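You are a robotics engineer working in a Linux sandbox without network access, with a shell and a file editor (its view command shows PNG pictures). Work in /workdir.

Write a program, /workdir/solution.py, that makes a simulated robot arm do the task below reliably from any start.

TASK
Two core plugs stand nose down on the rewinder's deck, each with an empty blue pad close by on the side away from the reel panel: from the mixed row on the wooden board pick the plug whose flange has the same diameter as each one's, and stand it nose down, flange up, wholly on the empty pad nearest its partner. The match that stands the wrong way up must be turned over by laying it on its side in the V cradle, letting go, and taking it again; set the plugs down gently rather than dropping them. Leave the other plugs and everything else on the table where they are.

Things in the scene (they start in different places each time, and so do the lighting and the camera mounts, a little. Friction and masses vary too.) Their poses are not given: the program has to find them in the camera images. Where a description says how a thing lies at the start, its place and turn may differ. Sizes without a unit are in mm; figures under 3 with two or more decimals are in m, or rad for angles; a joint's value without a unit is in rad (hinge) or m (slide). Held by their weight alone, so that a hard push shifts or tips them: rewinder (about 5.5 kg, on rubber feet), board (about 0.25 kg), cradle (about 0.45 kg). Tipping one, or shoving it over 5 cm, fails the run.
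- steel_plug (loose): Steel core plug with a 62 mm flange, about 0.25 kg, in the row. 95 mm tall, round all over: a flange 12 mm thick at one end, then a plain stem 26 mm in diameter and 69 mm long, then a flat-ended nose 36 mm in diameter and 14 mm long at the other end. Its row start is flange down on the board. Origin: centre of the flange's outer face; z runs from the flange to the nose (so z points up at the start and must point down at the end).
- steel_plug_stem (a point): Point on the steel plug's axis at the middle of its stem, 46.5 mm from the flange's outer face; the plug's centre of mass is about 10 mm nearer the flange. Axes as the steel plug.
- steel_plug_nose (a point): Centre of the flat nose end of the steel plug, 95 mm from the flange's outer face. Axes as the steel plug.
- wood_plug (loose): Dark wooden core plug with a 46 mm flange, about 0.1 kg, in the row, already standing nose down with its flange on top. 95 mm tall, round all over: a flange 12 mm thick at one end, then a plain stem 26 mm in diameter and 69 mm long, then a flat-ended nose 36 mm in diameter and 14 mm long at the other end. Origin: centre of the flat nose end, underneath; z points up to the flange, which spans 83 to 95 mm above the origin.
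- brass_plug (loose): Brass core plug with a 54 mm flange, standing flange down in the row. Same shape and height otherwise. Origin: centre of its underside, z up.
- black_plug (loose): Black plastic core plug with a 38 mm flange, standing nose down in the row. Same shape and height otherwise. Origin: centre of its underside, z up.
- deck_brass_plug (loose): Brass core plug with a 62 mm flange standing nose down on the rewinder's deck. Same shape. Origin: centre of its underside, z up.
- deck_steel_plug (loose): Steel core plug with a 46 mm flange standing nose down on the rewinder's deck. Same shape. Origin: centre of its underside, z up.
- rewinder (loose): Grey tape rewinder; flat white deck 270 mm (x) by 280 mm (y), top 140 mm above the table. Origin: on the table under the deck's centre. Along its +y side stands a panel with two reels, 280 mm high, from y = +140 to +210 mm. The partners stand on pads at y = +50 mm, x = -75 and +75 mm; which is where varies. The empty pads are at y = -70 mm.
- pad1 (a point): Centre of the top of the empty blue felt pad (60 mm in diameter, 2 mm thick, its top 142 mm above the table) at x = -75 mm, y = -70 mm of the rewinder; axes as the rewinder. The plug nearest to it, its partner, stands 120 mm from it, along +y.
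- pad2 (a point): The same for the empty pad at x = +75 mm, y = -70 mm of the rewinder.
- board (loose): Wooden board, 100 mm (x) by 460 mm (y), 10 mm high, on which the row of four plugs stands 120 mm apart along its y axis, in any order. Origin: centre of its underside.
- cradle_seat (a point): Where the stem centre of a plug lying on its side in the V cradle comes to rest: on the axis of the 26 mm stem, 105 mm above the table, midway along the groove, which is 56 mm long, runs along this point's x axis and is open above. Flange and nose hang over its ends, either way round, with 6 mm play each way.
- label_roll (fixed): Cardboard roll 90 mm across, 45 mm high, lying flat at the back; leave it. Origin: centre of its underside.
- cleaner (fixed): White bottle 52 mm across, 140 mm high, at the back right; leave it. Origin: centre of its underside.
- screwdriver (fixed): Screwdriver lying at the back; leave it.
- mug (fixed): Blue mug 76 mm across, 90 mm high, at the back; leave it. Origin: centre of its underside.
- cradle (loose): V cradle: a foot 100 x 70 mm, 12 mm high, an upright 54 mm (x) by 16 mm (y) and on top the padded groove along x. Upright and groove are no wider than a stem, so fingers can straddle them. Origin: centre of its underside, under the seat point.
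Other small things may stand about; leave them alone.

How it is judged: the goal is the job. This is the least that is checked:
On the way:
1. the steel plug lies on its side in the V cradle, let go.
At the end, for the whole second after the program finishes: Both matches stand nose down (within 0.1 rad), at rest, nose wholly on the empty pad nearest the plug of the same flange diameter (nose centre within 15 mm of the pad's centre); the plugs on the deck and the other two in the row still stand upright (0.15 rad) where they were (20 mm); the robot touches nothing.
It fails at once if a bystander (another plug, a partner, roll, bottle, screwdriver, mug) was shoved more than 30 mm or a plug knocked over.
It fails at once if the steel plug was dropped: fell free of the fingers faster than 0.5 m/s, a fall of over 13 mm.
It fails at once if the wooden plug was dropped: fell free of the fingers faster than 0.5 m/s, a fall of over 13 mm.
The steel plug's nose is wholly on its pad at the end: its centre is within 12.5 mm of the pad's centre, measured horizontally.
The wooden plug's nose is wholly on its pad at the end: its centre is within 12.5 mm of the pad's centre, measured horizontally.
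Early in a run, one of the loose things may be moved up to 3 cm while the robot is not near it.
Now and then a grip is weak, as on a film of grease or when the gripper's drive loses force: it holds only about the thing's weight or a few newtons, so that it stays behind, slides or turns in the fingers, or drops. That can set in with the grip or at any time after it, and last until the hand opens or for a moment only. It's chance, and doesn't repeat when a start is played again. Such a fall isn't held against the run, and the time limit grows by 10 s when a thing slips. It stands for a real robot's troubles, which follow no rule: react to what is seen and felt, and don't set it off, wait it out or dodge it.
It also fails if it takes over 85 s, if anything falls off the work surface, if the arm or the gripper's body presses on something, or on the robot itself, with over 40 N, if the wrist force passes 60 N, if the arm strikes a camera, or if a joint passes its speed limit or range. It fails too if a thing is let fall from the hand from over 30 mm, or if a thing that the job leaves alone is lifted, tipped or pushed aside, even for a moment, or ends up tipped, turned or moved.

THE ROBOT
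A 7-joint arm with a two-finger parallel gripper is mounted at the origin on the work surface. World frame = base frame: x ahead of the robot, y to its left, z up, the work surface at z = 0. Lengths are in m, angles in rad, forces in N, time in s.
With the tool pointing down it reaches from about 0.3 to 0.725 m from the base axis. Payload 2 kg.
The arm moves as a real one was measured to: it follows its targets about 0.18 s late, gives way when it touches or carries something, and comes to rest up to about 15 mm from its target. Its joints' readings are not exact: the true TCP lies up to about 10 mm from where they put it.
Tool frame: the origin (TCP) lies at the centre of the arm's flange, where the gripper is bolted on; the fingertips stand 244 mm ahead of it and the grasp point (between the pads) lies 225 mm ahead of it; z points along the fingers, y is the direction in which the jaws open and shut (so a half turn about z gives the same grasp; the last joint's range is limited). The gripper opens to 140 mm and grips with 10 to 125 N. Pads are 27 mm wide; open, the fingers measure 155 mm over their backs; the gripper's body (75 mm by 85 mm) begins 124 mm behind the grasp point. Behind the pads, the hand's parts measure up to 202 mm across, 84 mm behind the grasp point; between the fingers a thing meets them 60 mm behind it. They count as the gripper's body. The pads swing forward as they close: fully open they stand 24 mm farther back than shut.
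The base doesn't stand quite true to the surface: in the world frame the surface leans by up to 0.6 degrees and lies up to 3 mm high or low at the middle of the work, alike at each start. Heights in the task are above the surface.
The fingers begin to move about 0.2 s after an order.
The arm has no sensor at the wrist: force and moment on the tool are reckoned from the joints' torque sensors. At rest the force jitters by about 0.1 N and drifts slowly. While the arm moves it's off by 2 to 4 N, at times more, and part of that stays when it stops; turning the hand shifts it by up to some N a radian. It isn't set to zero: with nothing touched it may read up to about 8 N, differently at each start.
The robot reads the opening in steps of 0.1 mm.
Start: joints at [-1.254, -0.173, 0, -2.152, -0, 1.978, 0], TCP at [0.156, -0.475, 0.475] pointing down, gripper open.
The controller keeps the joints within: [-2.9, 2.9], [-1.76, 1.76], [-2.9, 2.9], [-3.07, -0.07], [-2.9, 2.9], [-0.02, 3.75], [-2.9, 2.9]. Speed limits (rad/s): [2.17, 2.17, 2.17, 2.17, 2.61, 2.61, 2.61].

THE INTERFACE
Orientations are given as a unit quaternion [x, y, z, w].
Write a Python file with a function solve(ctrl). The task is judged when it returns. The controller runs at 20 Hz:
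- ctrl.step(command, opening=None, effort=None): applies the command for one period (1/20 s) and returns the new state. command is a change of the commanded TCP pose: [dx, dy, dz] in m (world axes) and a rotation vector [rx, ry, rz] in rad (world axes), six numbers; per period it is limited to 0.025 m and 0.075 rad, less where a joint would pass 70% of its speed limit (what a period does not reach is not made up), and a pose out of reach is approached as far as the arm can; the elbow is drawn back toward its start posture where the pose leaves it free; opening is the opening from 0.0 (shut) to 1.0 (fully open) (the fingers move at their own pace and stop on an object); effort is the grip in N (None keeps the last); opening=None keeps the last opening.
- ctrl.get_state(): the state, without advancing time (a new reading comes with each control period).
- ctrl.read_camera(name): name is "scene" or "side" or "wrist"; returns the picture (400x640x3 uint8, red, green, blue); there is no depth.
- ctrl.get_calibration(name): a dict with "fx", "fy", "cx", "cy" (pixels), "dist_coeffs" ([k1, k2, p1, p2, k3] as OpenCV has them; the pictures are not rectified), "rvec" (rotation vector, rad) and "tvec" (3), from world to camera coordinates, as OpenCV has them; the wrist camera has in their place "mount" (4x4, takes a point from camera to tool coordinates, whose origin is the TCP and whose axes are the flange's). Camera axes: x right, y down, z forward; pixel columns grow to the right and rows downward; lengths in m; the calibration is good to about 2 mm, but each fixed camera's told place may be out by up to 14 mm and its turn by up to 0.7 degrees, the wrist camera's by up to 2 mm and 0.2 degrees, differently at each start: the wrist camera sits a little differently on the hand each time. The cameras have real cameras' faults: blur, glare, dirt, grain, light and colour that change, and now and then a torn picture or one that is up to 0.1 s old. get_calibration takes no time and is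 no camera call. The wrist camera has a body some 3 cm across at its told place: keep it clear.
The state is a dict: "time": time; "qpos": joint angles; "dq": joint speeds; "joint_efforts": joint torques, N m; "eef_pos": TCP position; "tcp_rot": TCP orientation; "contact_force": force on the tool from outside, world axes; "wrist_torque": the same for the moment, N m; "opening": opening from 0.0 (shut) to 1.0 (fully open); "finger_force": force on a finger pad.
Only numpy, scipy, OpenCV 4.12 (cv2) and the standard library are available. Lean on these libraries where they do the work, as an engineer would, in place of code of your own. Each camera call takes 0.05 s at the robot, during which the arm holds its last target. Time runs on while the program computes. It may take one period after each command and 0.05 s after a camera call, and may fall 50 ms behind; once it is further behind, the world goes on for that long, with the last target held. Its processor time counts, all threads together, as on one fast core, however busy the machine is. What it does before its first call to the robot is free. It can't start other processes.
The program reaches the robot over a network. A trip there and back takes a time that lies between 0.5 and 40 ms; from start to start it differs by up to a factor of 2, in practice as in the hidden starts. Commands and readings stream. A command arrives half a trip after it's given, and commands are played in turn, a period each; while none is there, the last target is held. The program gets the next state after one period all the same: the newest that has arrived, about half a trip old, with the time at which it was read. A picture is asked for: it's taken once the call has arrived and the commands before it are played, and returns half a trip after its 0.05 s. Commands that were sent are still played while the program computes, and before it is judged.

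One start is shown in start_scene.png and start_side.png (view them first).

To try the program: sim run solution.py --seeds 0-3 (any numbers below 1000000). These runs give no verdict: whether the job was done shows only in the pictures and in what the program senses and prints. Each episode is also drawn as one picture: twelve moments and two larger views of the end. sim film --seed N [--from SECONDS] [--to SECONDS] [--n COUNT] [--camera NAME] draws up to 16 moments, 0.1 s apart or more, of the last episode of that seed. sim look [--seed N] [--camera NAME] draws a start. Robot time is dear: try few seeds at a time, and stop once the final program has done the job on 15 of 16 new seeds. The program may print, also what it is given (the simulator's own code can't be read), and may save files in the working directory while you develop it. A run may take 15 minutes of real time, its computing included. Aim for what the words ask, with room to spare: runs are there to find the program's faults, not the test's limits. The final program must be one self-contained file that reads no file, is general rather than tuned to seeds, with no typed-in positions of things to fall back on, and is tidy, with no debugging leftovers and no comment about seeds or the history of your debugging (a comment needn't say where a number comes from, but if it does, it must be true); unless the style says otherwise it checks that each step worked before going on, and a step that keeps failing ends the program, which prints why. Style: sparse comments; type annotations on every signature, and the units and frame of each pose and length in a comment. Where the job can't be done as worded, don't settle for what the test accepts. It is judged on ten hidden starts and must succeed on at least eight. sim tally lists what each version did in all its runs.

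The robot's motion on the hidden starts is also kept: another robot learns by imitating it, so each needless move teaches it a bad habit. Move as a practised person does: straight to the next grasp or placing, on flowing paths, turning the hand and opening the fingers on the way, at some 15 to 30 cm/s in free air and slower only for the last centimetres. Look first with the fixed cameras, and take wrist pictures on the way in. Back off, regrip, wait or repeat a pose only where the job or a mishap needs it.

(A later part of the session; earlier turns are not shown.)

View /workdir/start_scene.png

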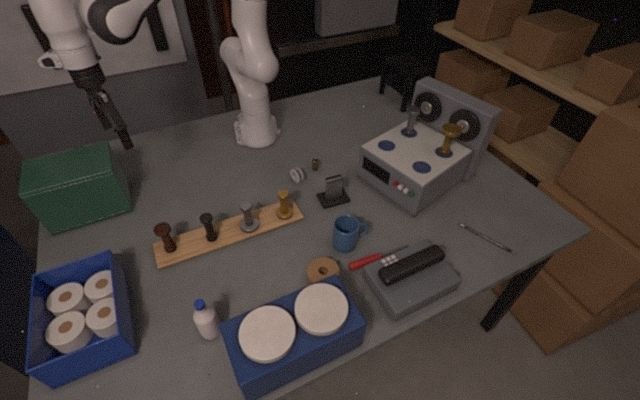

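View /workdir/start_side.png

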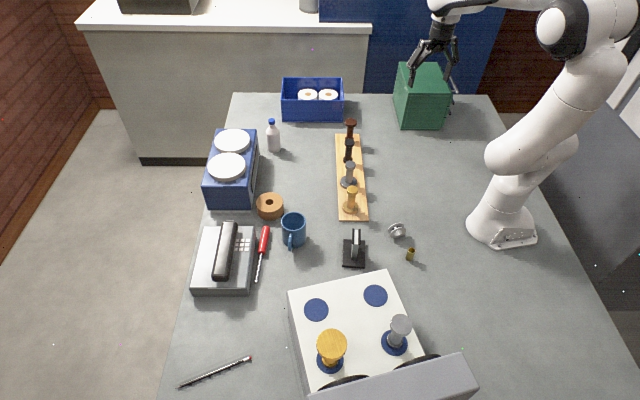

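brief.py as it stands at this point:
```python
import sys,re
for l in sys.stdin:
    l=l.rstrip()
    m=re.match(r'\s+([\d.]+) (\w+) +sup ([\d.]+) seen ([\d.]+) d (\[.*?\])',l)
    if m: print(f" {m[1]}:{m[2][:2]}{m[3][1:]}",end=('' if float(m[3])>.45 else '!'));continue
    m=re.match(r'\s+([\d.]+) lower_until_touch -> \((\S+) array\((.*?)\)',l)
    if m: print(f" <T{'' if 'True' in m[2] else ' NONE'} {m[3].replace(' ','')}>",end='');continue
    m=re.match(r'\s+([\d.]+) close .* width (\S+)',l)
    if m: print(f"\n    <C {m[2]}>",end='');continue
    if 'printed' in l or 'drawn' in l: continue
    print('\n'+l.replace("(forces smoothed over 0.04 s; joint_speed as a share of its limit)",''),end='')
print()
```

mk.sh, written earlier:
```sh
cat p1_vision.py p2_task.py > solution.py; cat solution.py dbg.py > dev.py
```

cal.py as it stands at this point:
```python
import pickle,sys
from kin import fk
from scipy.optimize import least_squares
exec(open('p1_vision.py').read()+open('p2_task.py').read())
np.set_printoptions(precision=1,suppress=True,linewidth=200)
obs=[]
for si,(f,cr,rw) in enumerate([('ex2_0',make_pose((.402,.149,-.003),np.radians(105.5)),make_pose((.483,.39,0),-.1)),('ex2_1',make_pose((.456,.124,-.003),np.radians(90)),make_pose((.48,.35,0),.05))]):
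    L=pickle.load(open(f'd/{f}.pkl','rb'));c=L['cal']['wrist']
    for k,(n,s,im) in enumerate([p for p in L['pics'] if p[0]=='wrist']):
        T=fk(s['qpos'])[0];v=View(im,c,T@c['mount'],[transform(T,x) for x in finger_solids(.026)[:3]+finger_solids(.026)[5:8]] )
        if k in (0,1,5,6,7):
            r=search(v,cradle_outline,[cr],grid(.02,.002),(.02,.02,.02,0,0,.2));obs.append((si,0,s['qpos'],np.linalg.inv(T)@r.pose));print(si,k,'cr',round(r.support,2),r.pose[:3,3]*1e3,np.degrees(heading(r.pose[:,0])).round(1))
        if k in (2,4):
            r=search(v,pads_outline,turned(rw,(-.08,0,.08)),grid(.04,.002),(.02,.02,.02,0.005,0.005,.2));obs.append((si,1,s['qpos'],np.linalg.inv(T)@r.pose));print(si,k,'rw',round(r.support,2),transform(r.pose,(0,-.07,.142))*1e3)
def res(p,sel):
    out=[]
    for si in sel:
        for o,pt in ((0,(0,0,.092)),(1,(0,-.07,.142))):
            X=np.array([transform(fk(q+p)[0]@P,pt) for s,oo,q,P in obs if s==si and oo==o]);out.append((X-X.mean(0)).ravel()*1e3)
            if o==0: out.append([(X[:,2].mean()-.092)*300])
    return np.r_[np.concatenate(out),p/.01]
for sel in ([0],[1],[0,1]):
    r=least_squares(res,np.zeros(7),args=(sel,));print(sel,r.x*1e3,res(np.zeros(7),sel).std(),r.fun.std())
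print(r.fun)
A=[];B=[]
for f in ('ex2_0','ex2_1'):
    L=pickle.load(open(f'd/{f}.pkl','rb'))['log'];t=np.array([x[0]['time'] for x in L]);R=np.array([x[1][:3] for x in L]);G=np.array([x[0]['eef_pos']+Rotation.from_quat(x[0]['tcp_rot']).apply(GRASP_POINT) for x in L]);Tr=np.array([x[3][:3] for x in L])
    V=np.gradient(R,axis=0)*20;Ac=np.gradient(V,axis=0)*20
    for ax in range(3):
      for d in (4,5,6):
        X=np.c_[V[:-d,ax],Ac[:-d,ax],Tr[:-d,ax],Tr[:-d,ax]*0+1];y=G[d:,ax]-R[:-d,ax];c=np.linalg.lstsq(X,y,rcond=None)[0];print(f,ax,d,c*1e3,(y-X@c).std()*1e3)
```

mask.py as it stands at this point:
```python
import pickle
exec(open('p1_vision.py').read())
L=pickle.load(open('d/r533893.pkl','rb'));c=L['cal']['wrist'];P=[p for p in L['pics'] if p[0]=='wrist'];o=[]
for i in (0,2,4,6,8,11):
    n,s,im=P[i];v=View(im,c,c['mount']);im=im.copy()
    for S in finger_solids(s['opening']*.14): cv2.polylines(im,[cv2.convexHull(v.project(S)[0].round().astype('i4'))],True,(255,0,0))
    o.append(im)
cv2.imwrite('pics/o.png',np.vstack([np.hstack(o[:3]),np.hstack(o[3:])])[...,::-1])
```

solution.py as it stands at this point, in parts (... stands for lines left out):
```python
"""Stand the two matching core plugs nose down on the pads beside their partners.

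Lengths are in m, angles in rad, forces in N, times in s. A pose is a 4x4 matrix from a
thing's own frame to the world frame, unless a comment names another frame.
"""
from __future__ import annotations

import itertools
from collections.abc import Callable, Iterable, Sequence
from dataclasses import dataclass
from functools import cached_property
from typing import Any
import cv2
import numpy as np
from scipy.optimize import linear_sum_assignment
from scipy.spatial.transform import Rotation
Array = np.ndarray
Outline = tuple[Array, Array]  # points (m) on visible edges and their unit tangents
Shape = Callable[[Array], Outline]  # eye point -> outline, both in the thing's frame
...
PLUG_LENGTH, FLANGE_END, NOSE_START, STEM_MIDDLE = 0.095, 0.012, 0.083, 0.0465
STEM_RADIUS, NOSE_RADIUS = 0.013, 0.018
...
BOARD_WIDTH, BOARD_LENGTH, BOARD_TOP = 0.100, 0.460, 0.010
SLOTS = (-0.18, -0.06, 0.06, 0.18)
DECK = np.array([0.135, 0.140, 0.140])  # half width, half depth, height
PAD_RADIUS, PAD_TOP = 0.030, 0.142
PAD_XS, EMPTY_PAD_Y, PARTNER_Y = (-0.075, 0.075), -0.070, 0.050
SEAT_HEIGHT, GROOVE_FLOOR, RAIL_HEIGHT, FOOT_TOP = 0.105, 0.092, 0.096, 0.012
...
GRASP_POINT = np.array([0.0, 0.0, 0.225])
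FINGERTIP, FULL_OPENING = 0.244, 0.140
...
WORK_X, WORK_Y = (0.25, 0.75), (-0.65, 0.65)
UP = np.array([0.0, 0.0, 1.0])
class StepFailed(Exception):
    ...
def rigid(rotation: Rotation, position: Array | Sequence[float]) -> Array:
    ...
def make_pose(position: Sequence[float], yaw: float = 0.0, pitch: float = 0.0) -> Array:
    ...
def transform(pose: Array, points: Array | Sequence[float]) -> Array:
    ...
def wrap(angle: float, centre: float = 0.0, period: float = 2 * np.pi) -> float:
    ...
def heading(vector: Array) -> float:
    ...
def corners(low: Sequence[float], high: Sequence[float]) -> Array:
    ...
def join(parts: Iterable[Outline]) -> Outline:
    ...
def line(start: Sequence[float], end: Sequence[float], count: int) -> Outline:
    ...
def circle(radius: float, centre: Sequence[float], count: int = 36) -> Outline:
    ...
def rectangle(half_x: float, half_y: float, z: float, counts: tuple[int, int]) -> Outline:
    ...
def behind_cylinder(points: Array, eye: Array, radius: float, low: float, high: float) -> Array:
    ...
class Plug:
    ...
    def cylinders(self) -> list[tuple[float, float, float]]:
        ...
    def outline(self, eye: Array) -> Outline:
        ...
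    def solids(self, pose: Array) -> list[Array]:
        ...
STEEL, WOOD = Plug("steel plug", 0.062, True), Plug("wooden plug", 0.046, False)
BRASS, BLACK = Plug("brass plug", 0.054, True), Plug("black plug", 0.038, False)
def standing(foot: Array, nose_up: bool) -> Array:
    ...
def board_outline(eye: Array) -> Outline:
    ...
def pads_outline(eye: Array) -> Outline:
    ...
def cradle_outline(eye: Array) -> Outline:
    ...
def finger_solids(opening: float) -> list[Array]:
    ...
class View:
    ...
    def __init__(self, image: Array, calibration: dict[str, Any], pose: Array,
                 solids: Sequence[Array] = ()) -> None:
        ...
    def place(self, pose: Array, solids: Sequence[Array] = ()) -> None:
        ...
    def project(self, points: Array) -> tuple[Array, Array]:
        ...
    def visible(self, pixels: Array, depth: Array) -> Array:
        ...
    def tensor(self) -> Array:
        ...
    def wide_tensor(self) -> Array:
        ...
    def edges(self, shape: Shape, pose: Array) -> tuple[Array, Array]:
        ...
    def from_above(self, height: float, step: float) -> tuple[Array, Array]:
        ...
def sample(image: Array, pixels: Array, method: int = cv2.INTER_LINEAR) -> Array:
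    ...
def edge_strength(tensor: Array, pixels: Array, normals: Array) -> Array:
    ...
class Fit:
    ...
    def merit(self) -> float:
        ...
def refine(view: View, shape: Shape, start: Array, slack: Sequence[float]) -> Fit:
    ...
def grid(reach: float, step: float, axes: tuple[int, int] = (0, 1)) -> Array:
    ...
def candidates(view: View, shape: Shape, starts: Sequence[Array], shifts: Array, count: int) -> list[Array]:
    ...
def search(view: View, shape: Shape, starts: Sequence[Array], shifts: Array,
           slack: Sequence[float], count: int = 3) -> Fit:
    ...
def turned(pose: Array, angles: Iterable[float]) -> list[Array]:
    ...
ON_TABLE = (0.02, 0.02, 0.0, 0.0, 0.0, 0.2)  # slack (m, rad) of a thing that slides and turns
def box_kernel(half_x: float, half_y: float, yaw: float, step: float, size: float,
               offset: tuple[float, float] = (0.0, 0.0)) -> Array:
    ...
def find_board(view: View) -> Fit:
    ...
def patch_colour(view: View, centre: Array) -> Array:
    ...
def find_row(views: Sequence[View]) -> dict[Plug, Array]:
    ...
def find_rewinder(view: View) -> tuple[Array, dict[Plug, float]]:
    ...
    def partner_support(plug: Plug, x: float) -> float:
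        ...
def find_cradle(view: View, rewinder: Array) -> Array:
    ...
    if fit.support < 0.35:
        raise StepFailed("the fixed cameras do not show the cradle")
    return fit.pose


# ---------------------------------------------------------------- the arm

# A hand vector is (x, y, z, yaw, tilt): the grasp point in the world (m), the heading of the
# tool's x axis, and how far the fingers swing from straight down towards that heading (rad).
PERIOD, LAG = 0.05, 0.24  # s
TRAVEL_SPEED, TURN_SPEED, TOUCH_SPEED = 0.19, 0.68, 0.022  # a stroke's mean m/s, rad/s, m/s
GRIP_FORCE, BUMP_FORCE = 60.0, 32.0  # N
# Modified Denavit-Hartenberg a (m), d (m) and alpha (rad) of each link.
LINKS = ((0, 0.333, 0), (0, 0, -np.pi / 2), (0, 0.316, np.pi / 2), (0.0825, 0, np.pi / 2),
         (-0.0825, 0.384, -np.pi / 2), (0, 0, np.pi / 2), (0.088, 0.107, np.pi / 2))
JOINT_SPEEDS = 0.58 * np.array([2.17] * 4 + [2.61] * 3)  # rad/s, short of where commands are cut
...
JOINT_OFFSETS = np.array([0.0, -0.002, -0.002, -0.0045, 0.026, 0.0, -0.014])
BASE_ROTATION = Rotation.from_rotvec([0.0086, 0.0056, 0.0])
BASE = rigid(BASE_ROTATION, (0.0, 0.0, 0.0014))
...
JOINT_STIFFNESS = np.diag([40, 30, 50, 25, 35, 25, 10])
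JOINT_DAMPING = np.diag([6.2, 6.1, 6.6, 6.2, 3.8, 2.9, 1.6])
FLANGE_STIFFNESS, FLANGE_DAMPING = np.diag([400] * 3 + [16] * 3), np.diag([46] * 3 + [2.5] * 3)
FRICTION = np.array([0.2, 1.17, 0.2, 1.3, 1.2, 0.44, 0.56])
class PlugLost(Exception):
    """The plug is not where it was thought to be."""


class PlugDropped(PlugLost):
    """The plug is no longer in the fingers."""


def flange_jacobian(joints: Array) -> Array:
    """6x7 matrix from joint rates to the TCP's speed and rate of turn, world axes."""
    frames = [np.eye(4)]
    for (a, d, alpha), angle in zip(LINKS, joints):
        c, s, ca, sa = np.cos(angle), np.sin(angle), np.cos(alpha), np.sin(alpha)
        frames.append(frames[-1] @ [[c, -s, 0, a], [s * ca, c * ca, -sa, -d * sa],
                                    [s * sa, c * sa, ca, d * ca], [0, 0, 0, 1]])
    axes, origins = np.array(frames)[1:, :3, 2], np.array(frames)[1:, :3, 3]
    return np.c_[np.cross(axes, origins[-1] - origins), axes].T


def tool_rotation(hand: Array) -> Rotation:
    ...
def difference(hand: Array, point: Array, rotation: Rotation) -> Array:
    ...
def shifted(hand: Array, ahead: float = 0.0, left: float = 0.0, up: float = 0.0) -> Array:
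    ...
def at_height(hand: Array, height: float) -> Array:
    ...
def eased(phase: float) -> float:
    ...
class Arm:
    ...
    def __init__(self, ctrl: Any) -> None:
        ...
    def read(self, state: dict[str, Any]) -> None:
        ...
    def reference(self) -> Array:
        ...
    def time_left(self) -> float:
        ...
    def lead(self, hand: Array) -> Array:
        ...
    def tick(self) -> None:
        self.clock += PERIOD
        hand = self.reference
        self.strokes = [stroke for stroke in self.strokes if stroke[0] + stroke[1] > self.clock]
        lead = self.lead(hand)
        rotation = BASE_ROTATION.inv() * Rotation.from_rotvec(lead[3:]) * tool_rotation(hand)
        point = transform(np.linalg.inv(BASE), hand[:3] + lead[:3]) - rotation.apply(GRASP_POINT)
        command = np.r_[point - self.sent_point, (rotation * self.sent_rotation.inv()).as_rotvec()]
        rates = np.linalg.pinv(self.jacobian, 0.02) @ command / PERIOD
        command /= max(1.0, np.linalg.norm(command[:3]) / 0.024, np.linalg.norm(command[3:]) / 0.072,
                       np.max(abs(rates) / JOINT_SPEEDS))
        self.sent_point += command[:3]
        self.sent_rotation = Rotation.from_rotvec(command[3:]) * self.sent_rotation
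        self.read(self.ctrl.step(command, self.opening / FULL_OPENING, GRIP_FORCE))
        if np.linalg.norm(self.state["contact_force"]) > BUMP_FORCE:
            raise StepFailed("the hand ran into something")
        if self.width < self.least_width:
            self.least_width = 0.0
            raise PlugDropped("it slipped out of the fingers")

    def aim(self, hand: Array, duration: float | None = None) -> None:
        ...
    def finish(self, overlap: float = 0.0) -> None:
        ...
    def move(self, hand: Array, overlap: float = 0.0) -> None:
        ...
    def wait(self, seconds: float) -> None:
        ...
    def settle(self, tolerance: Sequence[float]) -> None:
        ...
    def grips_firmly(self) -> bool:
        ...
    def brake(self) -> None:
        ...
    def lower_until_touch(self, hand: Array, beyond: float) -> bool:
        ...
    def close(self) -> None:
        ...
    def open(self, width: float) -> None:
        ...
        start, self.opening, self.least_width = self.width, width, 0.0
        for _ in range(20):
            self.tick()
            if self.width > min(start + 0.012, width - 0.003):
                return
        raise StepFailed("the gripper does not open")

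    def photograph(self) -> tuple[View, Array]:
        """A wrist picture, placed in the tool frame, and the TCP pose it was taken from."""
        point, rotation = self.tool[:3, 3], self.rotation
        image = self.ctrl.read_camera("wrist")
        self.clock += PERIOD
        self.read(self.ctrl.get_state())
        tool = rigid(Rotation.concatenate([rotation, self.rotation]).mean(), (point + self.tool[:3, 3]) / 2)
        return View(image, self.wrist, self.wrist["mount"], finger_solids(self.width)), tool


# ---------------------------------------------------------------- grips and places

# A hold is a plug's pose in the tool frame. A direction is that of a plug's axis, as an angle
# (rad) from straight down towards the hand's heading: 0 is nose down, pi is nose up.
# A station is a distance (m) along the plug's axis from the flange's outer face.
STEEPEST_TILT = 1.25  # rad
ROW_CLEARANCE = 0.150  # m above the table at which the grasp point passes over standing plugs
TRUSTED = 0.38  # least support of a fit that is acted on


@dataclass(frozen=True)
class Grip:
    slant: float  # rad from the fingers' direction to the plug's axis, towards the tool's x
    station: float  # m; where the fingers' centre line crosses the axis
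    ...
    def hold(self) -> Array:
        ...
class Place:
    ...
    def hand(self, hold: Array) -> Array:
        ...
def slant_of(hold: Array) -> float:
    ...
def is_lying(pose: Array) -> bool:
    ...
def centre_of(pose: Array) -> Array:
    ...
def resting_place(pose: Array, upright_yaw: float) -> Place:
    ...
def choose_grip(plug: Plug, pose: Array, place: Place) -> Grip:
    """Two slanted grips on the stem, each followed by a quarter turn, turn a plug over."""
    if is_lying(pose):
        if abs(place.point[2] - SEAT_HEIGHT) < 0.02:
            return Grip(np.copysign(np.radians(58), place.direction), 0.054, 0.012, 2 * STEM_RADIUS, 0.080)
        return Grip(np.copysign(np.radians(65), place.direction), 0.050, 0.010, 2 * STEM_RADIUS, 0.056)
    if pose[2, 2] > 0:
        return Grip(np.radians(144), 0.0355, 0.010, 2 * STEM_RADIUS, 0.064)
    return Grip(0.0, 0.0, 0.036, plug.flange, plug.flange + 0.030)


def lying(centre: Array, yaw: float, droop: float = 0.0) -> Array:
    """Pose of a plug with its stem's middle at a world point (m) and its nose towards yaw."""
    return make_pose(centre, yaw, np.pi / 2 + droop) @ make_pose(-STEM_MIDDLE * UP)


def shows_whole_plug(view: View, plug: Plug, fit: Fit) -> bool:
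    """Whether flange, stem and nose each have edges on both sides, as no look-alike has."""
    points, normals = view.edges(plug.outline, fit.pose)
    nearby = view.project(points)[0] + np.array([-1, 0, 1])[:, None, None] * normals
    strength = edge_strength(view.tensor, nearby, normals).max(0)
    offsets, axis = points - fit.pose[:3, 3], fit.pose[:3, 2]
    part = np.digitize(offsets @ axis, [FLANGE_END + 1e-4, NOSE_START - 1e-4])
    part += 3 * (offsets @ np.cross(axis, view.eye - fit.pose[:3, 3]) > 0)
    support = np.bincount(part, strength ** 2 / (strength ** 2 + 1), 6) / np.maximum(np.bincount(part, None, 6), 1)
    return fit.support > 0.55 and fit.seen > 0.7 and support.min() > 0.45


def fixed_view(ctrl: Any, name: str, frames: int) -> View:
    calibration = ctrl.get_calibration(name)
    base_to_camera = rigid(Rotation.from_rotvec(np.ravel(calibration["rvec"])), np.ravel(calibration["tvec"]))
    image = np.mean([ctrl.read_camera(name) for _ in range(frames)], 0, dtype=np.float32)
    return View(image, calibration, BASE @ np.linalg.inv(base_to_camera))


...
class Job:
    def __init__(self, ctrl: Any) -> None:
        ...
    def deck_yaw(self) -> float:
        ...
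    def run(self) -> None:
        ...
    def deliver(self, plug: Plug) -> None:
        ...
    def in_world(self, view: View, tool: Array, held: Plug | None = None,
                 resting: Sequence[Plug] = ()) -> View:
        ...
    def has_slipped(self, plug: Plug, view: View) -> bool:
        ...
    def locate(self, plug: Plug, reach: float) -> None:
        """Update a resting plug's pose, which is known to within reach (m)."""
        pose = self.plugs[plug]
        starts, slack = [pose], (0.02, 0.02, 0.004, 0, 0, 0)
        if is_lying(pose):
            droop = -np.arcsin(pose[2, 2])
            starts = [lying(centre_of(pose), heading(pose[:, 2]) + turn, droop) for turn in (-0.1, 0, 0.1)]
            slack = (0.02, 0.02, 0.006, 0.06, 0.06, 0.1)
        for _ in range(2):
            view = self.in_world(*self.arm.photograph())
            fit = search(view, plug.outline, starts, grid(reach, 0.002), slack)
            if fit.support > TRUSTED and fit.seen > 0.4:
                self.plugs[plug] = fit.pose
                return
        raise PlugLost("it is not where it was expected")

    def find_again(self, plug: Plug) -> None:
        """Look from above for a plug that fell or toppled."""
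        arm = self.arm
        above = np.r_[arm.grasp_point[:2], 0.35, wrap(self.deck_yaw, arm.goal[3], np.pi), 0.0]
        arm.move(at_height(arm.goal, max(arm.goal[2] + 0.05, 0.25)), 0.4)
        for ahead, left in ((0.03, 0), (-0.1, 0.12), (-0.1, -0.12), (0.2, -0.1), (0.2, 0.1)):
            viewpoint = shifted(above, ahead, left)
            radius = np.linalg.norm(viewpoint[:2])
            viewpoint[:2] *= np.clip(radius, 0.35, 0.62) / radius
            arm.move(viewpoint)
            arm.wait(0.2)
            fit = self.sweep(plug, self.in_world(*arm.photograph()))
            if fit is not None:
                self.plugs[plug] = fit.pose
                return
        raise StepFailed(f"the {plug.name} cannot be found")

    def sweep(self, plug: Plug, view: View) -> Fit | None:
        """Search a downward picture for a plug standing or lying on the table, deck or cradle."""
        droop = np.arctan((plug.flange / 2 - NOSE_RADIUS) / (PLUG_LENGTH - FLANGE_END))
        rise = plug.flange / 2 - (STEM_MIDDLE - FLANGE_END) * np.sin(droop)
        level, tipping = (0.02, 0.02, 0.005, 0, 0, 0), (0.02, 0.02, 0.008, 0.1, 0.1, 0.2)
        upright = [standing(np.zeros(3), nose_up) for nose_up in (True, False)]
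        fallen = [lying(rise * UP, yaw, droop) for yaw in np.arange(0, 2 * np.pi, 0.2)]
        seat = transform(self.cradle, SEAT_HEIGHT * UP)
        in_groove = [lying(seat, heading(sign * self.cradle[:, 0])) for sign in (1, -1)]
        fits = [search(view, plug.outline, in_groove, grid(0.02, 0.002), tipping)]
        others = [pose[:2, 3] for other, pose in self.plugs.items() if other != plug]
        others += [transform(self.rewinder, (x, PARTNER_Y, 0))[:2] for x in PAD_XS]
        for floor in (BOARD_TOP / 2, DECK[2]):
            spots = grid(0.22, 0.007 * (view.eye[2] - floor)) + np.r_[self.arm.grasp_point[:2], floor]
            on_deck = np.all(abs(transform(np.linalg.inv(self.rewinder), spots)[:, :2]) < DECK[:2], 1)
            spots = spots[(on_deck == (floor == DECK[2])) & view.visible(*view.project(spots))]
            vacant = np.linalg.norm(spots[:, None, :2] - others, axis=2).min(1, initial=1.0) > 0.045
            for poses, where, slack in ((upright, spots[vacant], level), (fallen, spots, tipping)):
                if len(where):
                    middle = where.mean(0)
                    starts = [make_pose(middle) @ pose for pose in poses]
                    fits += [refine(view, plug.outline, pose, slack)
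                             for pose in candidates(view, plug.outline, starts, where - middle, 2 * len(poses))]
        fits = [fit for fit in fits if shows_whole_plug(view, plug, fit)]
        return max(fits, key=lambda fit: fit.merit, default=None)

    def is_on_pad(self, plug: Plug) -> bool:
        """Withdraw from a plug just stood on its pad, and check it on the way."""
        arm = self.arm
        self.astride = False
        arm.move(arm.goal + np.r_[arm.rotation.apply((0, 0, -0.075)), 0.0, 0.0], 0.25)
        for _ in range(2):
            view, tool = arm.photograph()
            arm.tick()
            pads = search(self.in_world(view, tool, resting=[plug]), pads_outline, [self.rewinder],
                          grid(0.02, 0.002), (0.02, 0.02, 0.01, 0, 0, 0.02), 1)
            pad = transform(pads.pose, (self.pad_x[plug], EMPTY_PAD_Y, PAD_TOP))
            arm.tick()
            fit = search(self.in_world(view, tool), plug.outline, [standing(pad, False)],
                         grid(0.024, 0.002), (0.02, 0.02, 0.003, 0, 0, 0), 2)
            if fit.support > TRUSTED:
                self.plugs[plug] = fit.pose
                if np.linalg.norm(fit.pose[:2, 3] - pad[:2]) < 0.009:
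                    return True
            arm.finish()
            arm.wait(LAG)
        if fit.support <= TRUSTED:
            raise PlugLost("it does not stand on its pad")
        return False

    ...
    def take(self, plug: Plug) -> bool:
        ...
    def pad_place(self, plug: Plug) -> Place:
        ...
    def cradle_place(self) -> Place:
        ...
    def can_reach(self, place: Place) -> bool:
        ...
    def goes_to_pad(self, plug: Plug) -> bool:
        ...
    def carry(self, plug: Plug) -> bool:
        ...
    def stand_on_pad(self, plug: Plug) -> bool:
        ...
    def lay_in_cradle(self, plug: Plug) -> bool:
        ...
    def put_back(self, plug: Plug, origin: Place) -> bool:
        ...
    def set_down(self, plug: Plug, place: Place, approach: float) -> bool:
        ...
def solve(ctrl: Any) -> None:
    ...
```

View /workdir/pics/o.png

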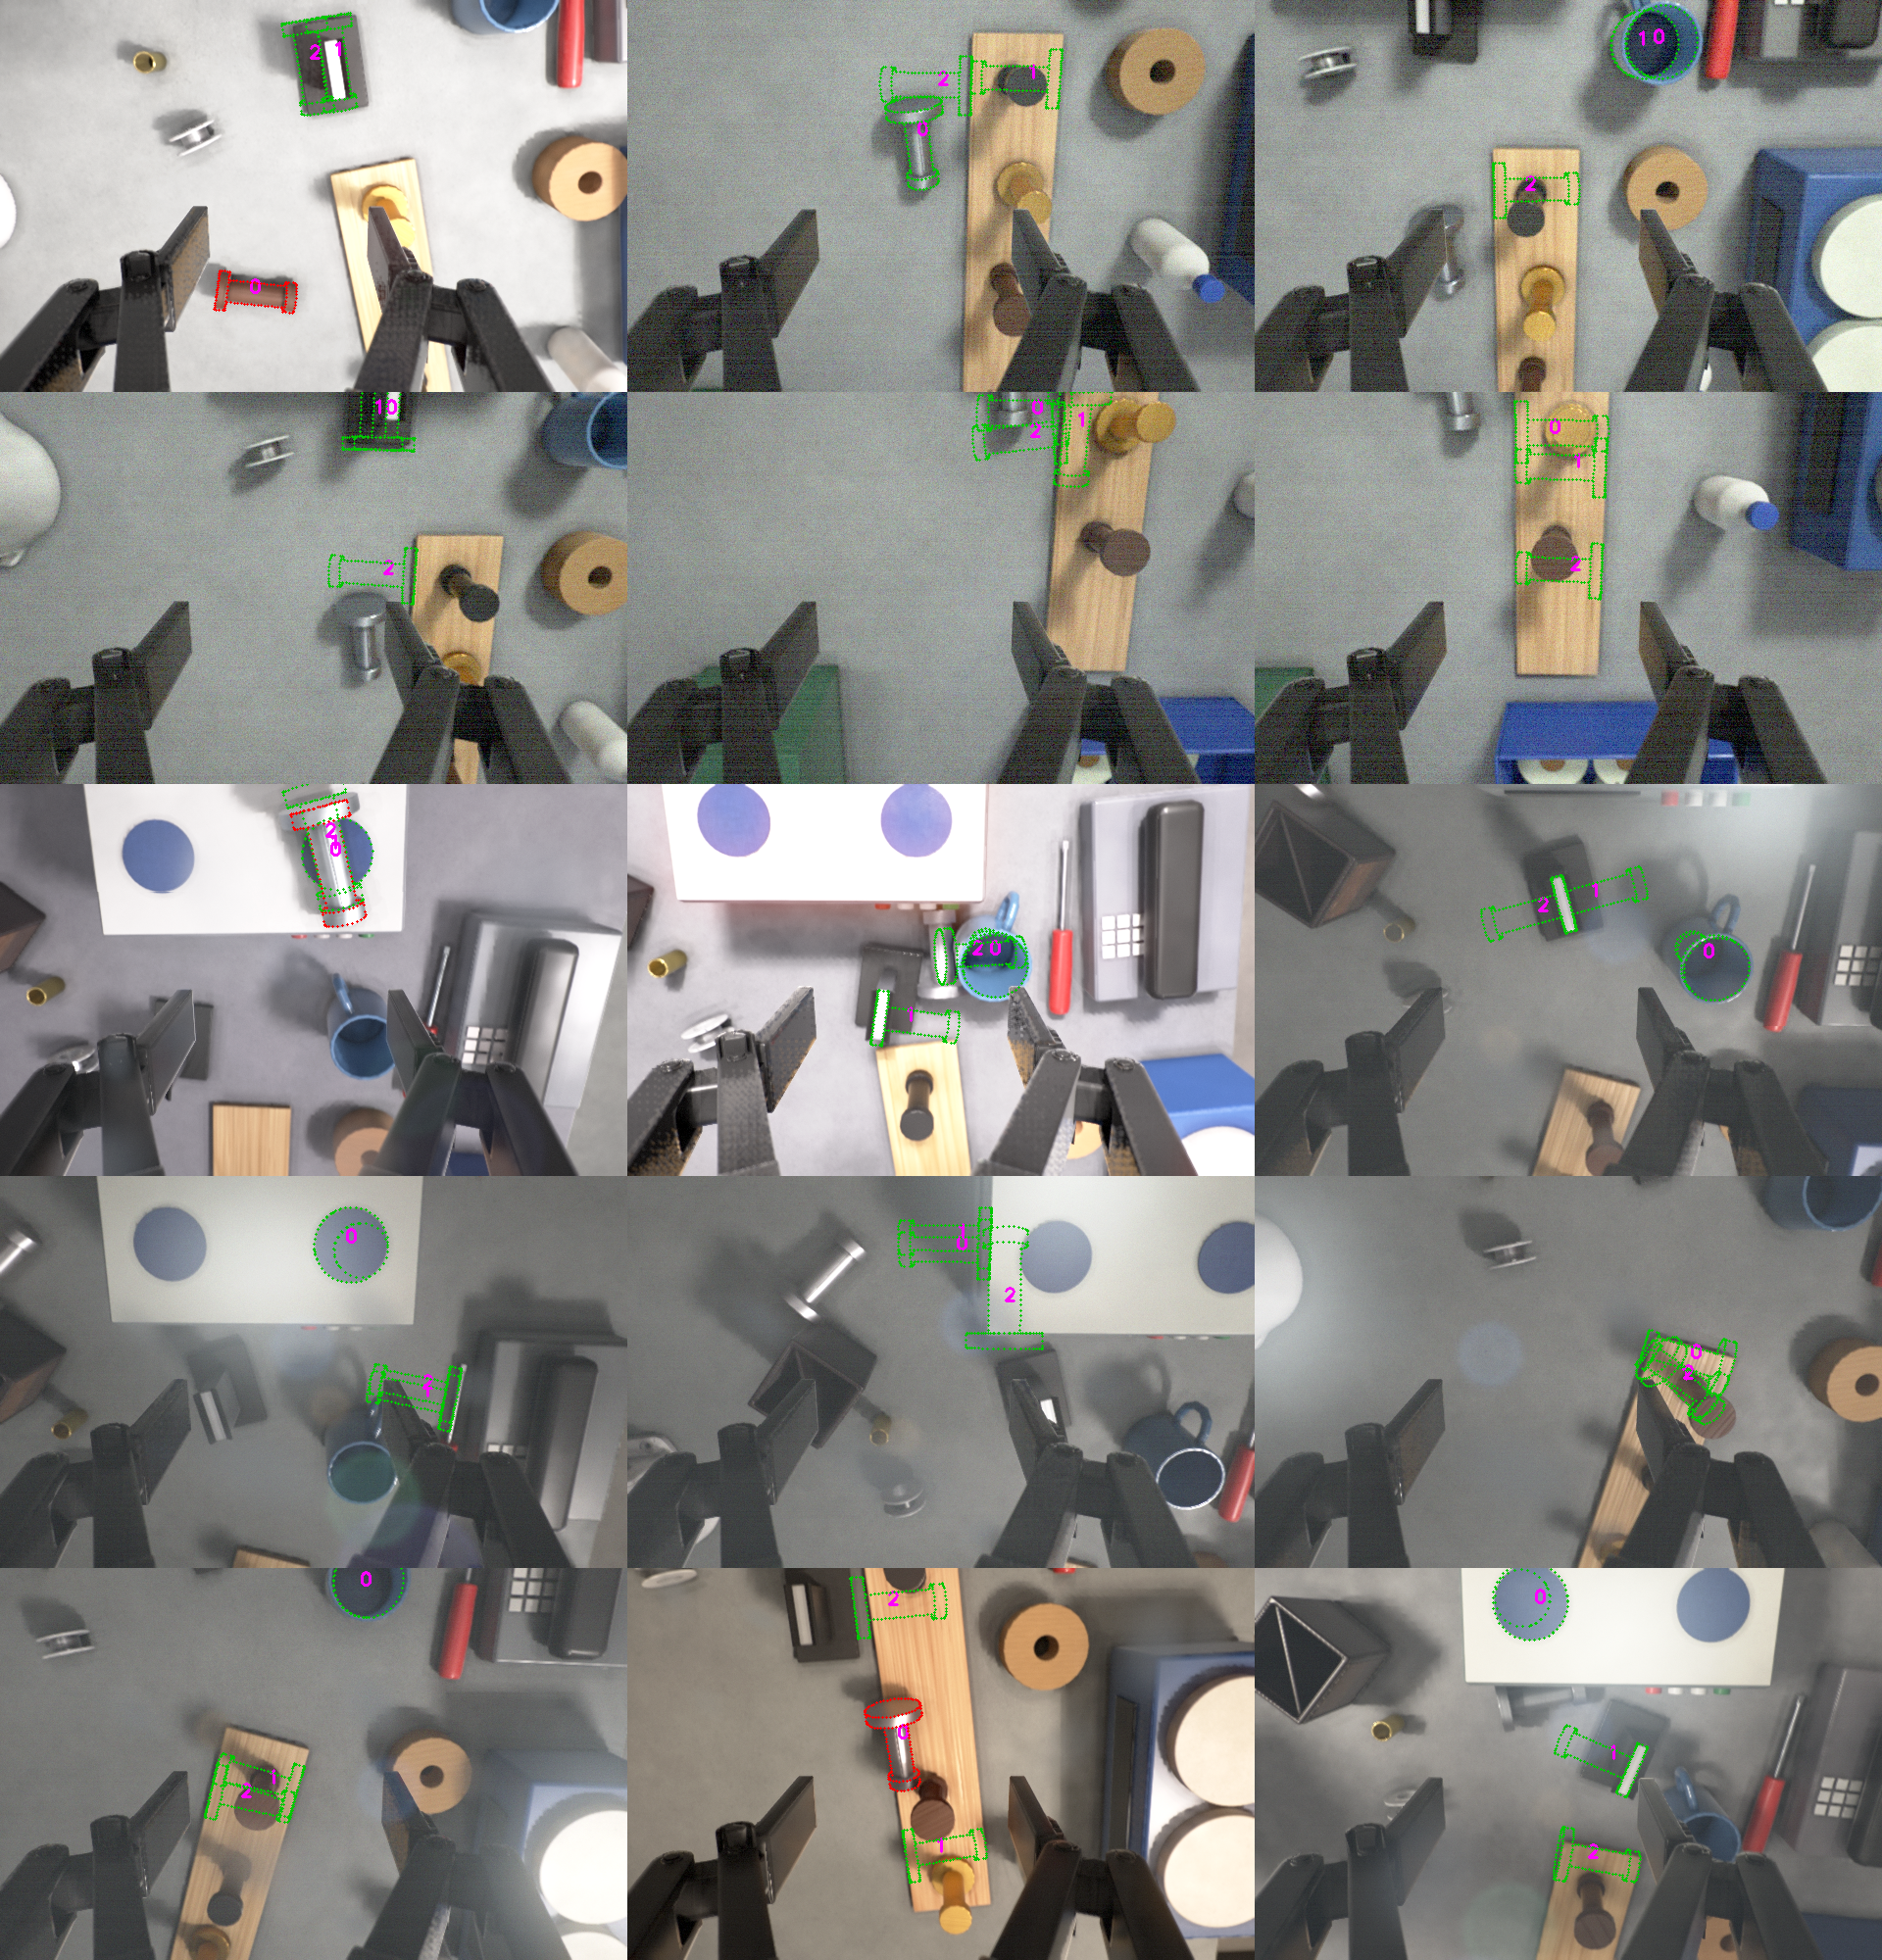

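```bash
cd /workdir && python3 - <<'E'
s=open('p2_task.py').read()
def rep(a,b):
    global s
    assert s.count(a)==1,a
    s=s.replace(a,b)
rep("TRUSTED = 0.38","TRUSTED = 0.40")
rep('''        self.read(self.ctrl.step(command, self.opening / FULL_OPENING, GRIP_FORCE))
        if np.linalg.norm(self.state["contact_force"]) > BUMP_FORCE:
''','''        force_before = self.state["contact_force"]
        self.read(self.ctrl.step(command, self.opening / FULL_OPENING, GRIP_FORCE))
        if np.linalg.norm([force_before, self.state["contact_force"]], axis=1).min() > BUMP_FORCE:
''')
rep('''    def photograph(self) -> tuple[View, Array]:
        """A wrist picture, placed in the tool frame, and the TCP pose it was taken from."""
        point, rotation = self.tool[:3, 3], self.rotation
        image = self.ctrl.read_camera("wrist")
        self.clock += PERIOD
''','''    def photograph(self, frames: int = 1) -> tuple[View, Array]:
        """A wrist picture, placed in the tool frame, and the TCP pose it was taken from."""
        point, rotation = self.tool[:3, 3], self.rotation
        image = mean_picture(self.ctrl, "wrist", frames)
        self.clock += frames * PERIOD
''')
rep('''    image = np.mean([ctrl.read_camera(name) for _ in range(frames)], 0, dtype=np.float32)
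    return View(image, calibration''','''    return View(mean_picture(ctrl, name, frames), calibration''')
rep('''def flange_jacobian(''','''def mean_picture(ctrl: Any, camera: str, frames: int) -> Array:
    return np.mean([ctrl.read_camera(camera) for _ in range(frames)], 0, dtype=np.float32)


def flange_jacobian(''')
rep('''            arm.wait(0.2)
            fit = self.sweep(plug, self.in_world(*arm.photograph()))''','''            arm.wait(0.5)
            fit = self.sweep(plug, self.in_world(*arm.photograph(3)))''')
rep("grid(0.22, 0.007 *","grid(0.28, 0.007 *")
rep('''        for _ in range(2):
            view = self.in_world(*self.arm.photograph())
''','''        for frames in (1, 3):
            view = self.in_world(*self.arm.photograph(frames))
''')
rep("np.radians(65), place.direction), 0.050, 0.010,","np.radians(65), place.direction), 0.050, 0.008,")
rep('''Fit) -> bool:
    """Whether flange, stem and nose each have edges on both sides, as no look-alike has."""''','''Fit) -> bool:
    """Whether flange, stem and nose each have edges on both sides, which look-alikes seldom have."""''')
rep('''# A hand vector is (x, y, z, yaw, tilt)''','''# A hand vector is (x, y, z, yaw, tilt)''')
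open('p2_task.py','w').write(s)
s=open('p1_vision.py').read()
rep('''thing's own frame to the world frame, unless a comment names another frame.
''','''thing's own frame to the world frame, unless a comment names another frame. The world frame
is the robot's base frame, levelled so that z = 0 is the work surface.
''')
open('p1_vision.py','w').write(s)
E
sh mk.sh; python3 -m pyflakes solution.py 2>&1 | head; awk 'length>120' solution.py | wc -l
python3 - <<'E'
import ast,re
src=open('/workdir/solution.py').read();t=ast.parse(src)
for n in ast.walk(t):
    if isinstance(n,ast.FunctionDef):
        if n.returns is None or any(a.annotation is None and a.arg!='self' for a in n.args.args): print('annot',n.name)
        if len(re.findall(r'\b'+n.name+r'\b',src))<2: print('unused',n.name)
for name in set(re.findall(r'\b[A-Z][A-Z_]{2,}\b',src)):
    if len(re.findall(r'\b'+name+r'\b',src))<2: print('unused',name)
E
sim run dev.py --seeds 30-33 > log1.txt; python3 brief.py < log1.txt
```

```text
0
unused ZYX
unused BORDER_CONSTANT
unused INTER_NEAREST

seed 30: ran (33.21 s, 0.8 s of it while the program computed)
  peaks : {'wrist_N': 8.19, 'joint_speed': 0.7} 2.9:st.67
    <C 23.3> 5.2:st.66 7.9:st.51 7.9:cr.73 <T [0.2,1.3,-1.8]> 10.3:st.46 12.4:st.62
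    <C 23.0> 14.4:st.67 16.9:st.72 16.9:pa.94 <T [1.2,3.7,-3.7]> 18.8:st.74 19.8:pa.70 19.8:st.61 23.0:wo.63
    <C 43.8> 25.3:wo.74 28.9:wo.73 28.9:pa.96 <T [0.1,0.2,-3.6]> 30.5:wo.51 31.5:pa.89 31.5:wo.64
    tag 538240
seed 31: ran (31.82 s, 0.76 s of it while the program computed)
  peaks : {'wrist_N': 7.79, 'joint_speed': 0.67} 3.2:st.70
    <C 23.1> 5.4:st.59 8.1:st.63 8.1:cr.79 <T [-1.2,-0.1,1.6]> 10.6:st.44! 12.6:st.72
    <C 22.9> 14.6:st.68 17.2:st.73 17.2:pa.91 <T [2.,2.6,-2.2]> 19.1:st.72 20.1:pa.93 20.2:st.78 22.5:wo.62
    <C 43.8> 24.7:wo.60 27.4:wo.60 27.4:pa.97 <T [0.9,1.9,-3.7]> 29.1:wo.63 30.1:pa.90 30.1:wo.75
    tag 526350
seed 32: ran (34.31 s, 0.85 s of it while the program computed)
  peaks : {'wrist_N': 8.22, 'joint_speed': 0.67} 3.2:st.78
    <C 23.1> 5.6:st.69 8.2:st.70 8.2:cr.76 <T [1.1,0.8,1.6]> 10.6:st.67 12.6:st.74
    <C 22.8> 14.9:st.77 17.5:st.81 17.5:pa.91 <T [1.9,1.6,-4.7]> 19.3:st.74 20.3:pa.88 20.3:st.72 22.0:wo.75
    <C 43.7>
    The grip on the wooden plug is weak; putting it down to take it afresh. 24.4:wo.76 <T NONE [-0.1,-0.1,0.1]> 25.7:wo.74 26.4:wo.74
    <C 43.6> 28.0:wo.72 29.9:wo.79 29.9:pa.98 <T [0.8,0.8,-3.1]> 31.6:wo.70 32.6:pa.93 32.6:wo.77
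    tag 524351
seed 33: ran (35.1 s, 0.88 s of it while the program computed)
  peaks : {'wrist_N': 8.18, 'joint_speed': 0.65} 3.4:st.62
    <C 22.9>
    The grip on the steel plug is weak; putting it down to take it afresh. 5.8:st.50 <T NONE [1.3,-1.3,0.9]> 7.2:st.28! 7.2:st.37! 8.1:st.40!
    <C 23.0> 9.7:st.60 12.4:st.69 12.4:cr.64 <T [-0.3,0.4,0.5]> 14.9:st.72 17.0:st.72
    <C 22.9> 19.1:st.76 21.7:st.82 21.7:pa.89 <T [1.9,1.8,-2.7]> 23.4:st.81 24.5:pa.93 24.6:st.78 26.4:wo.68
    <C 43.8> 28.7:wo.72 30.5:wo.73 30.5:pa.98 <T [1.,1.,-5.1]> 32.3:wo.71 33.4:pa.90 33.4:wo.73
    tag 522369
4 run
```

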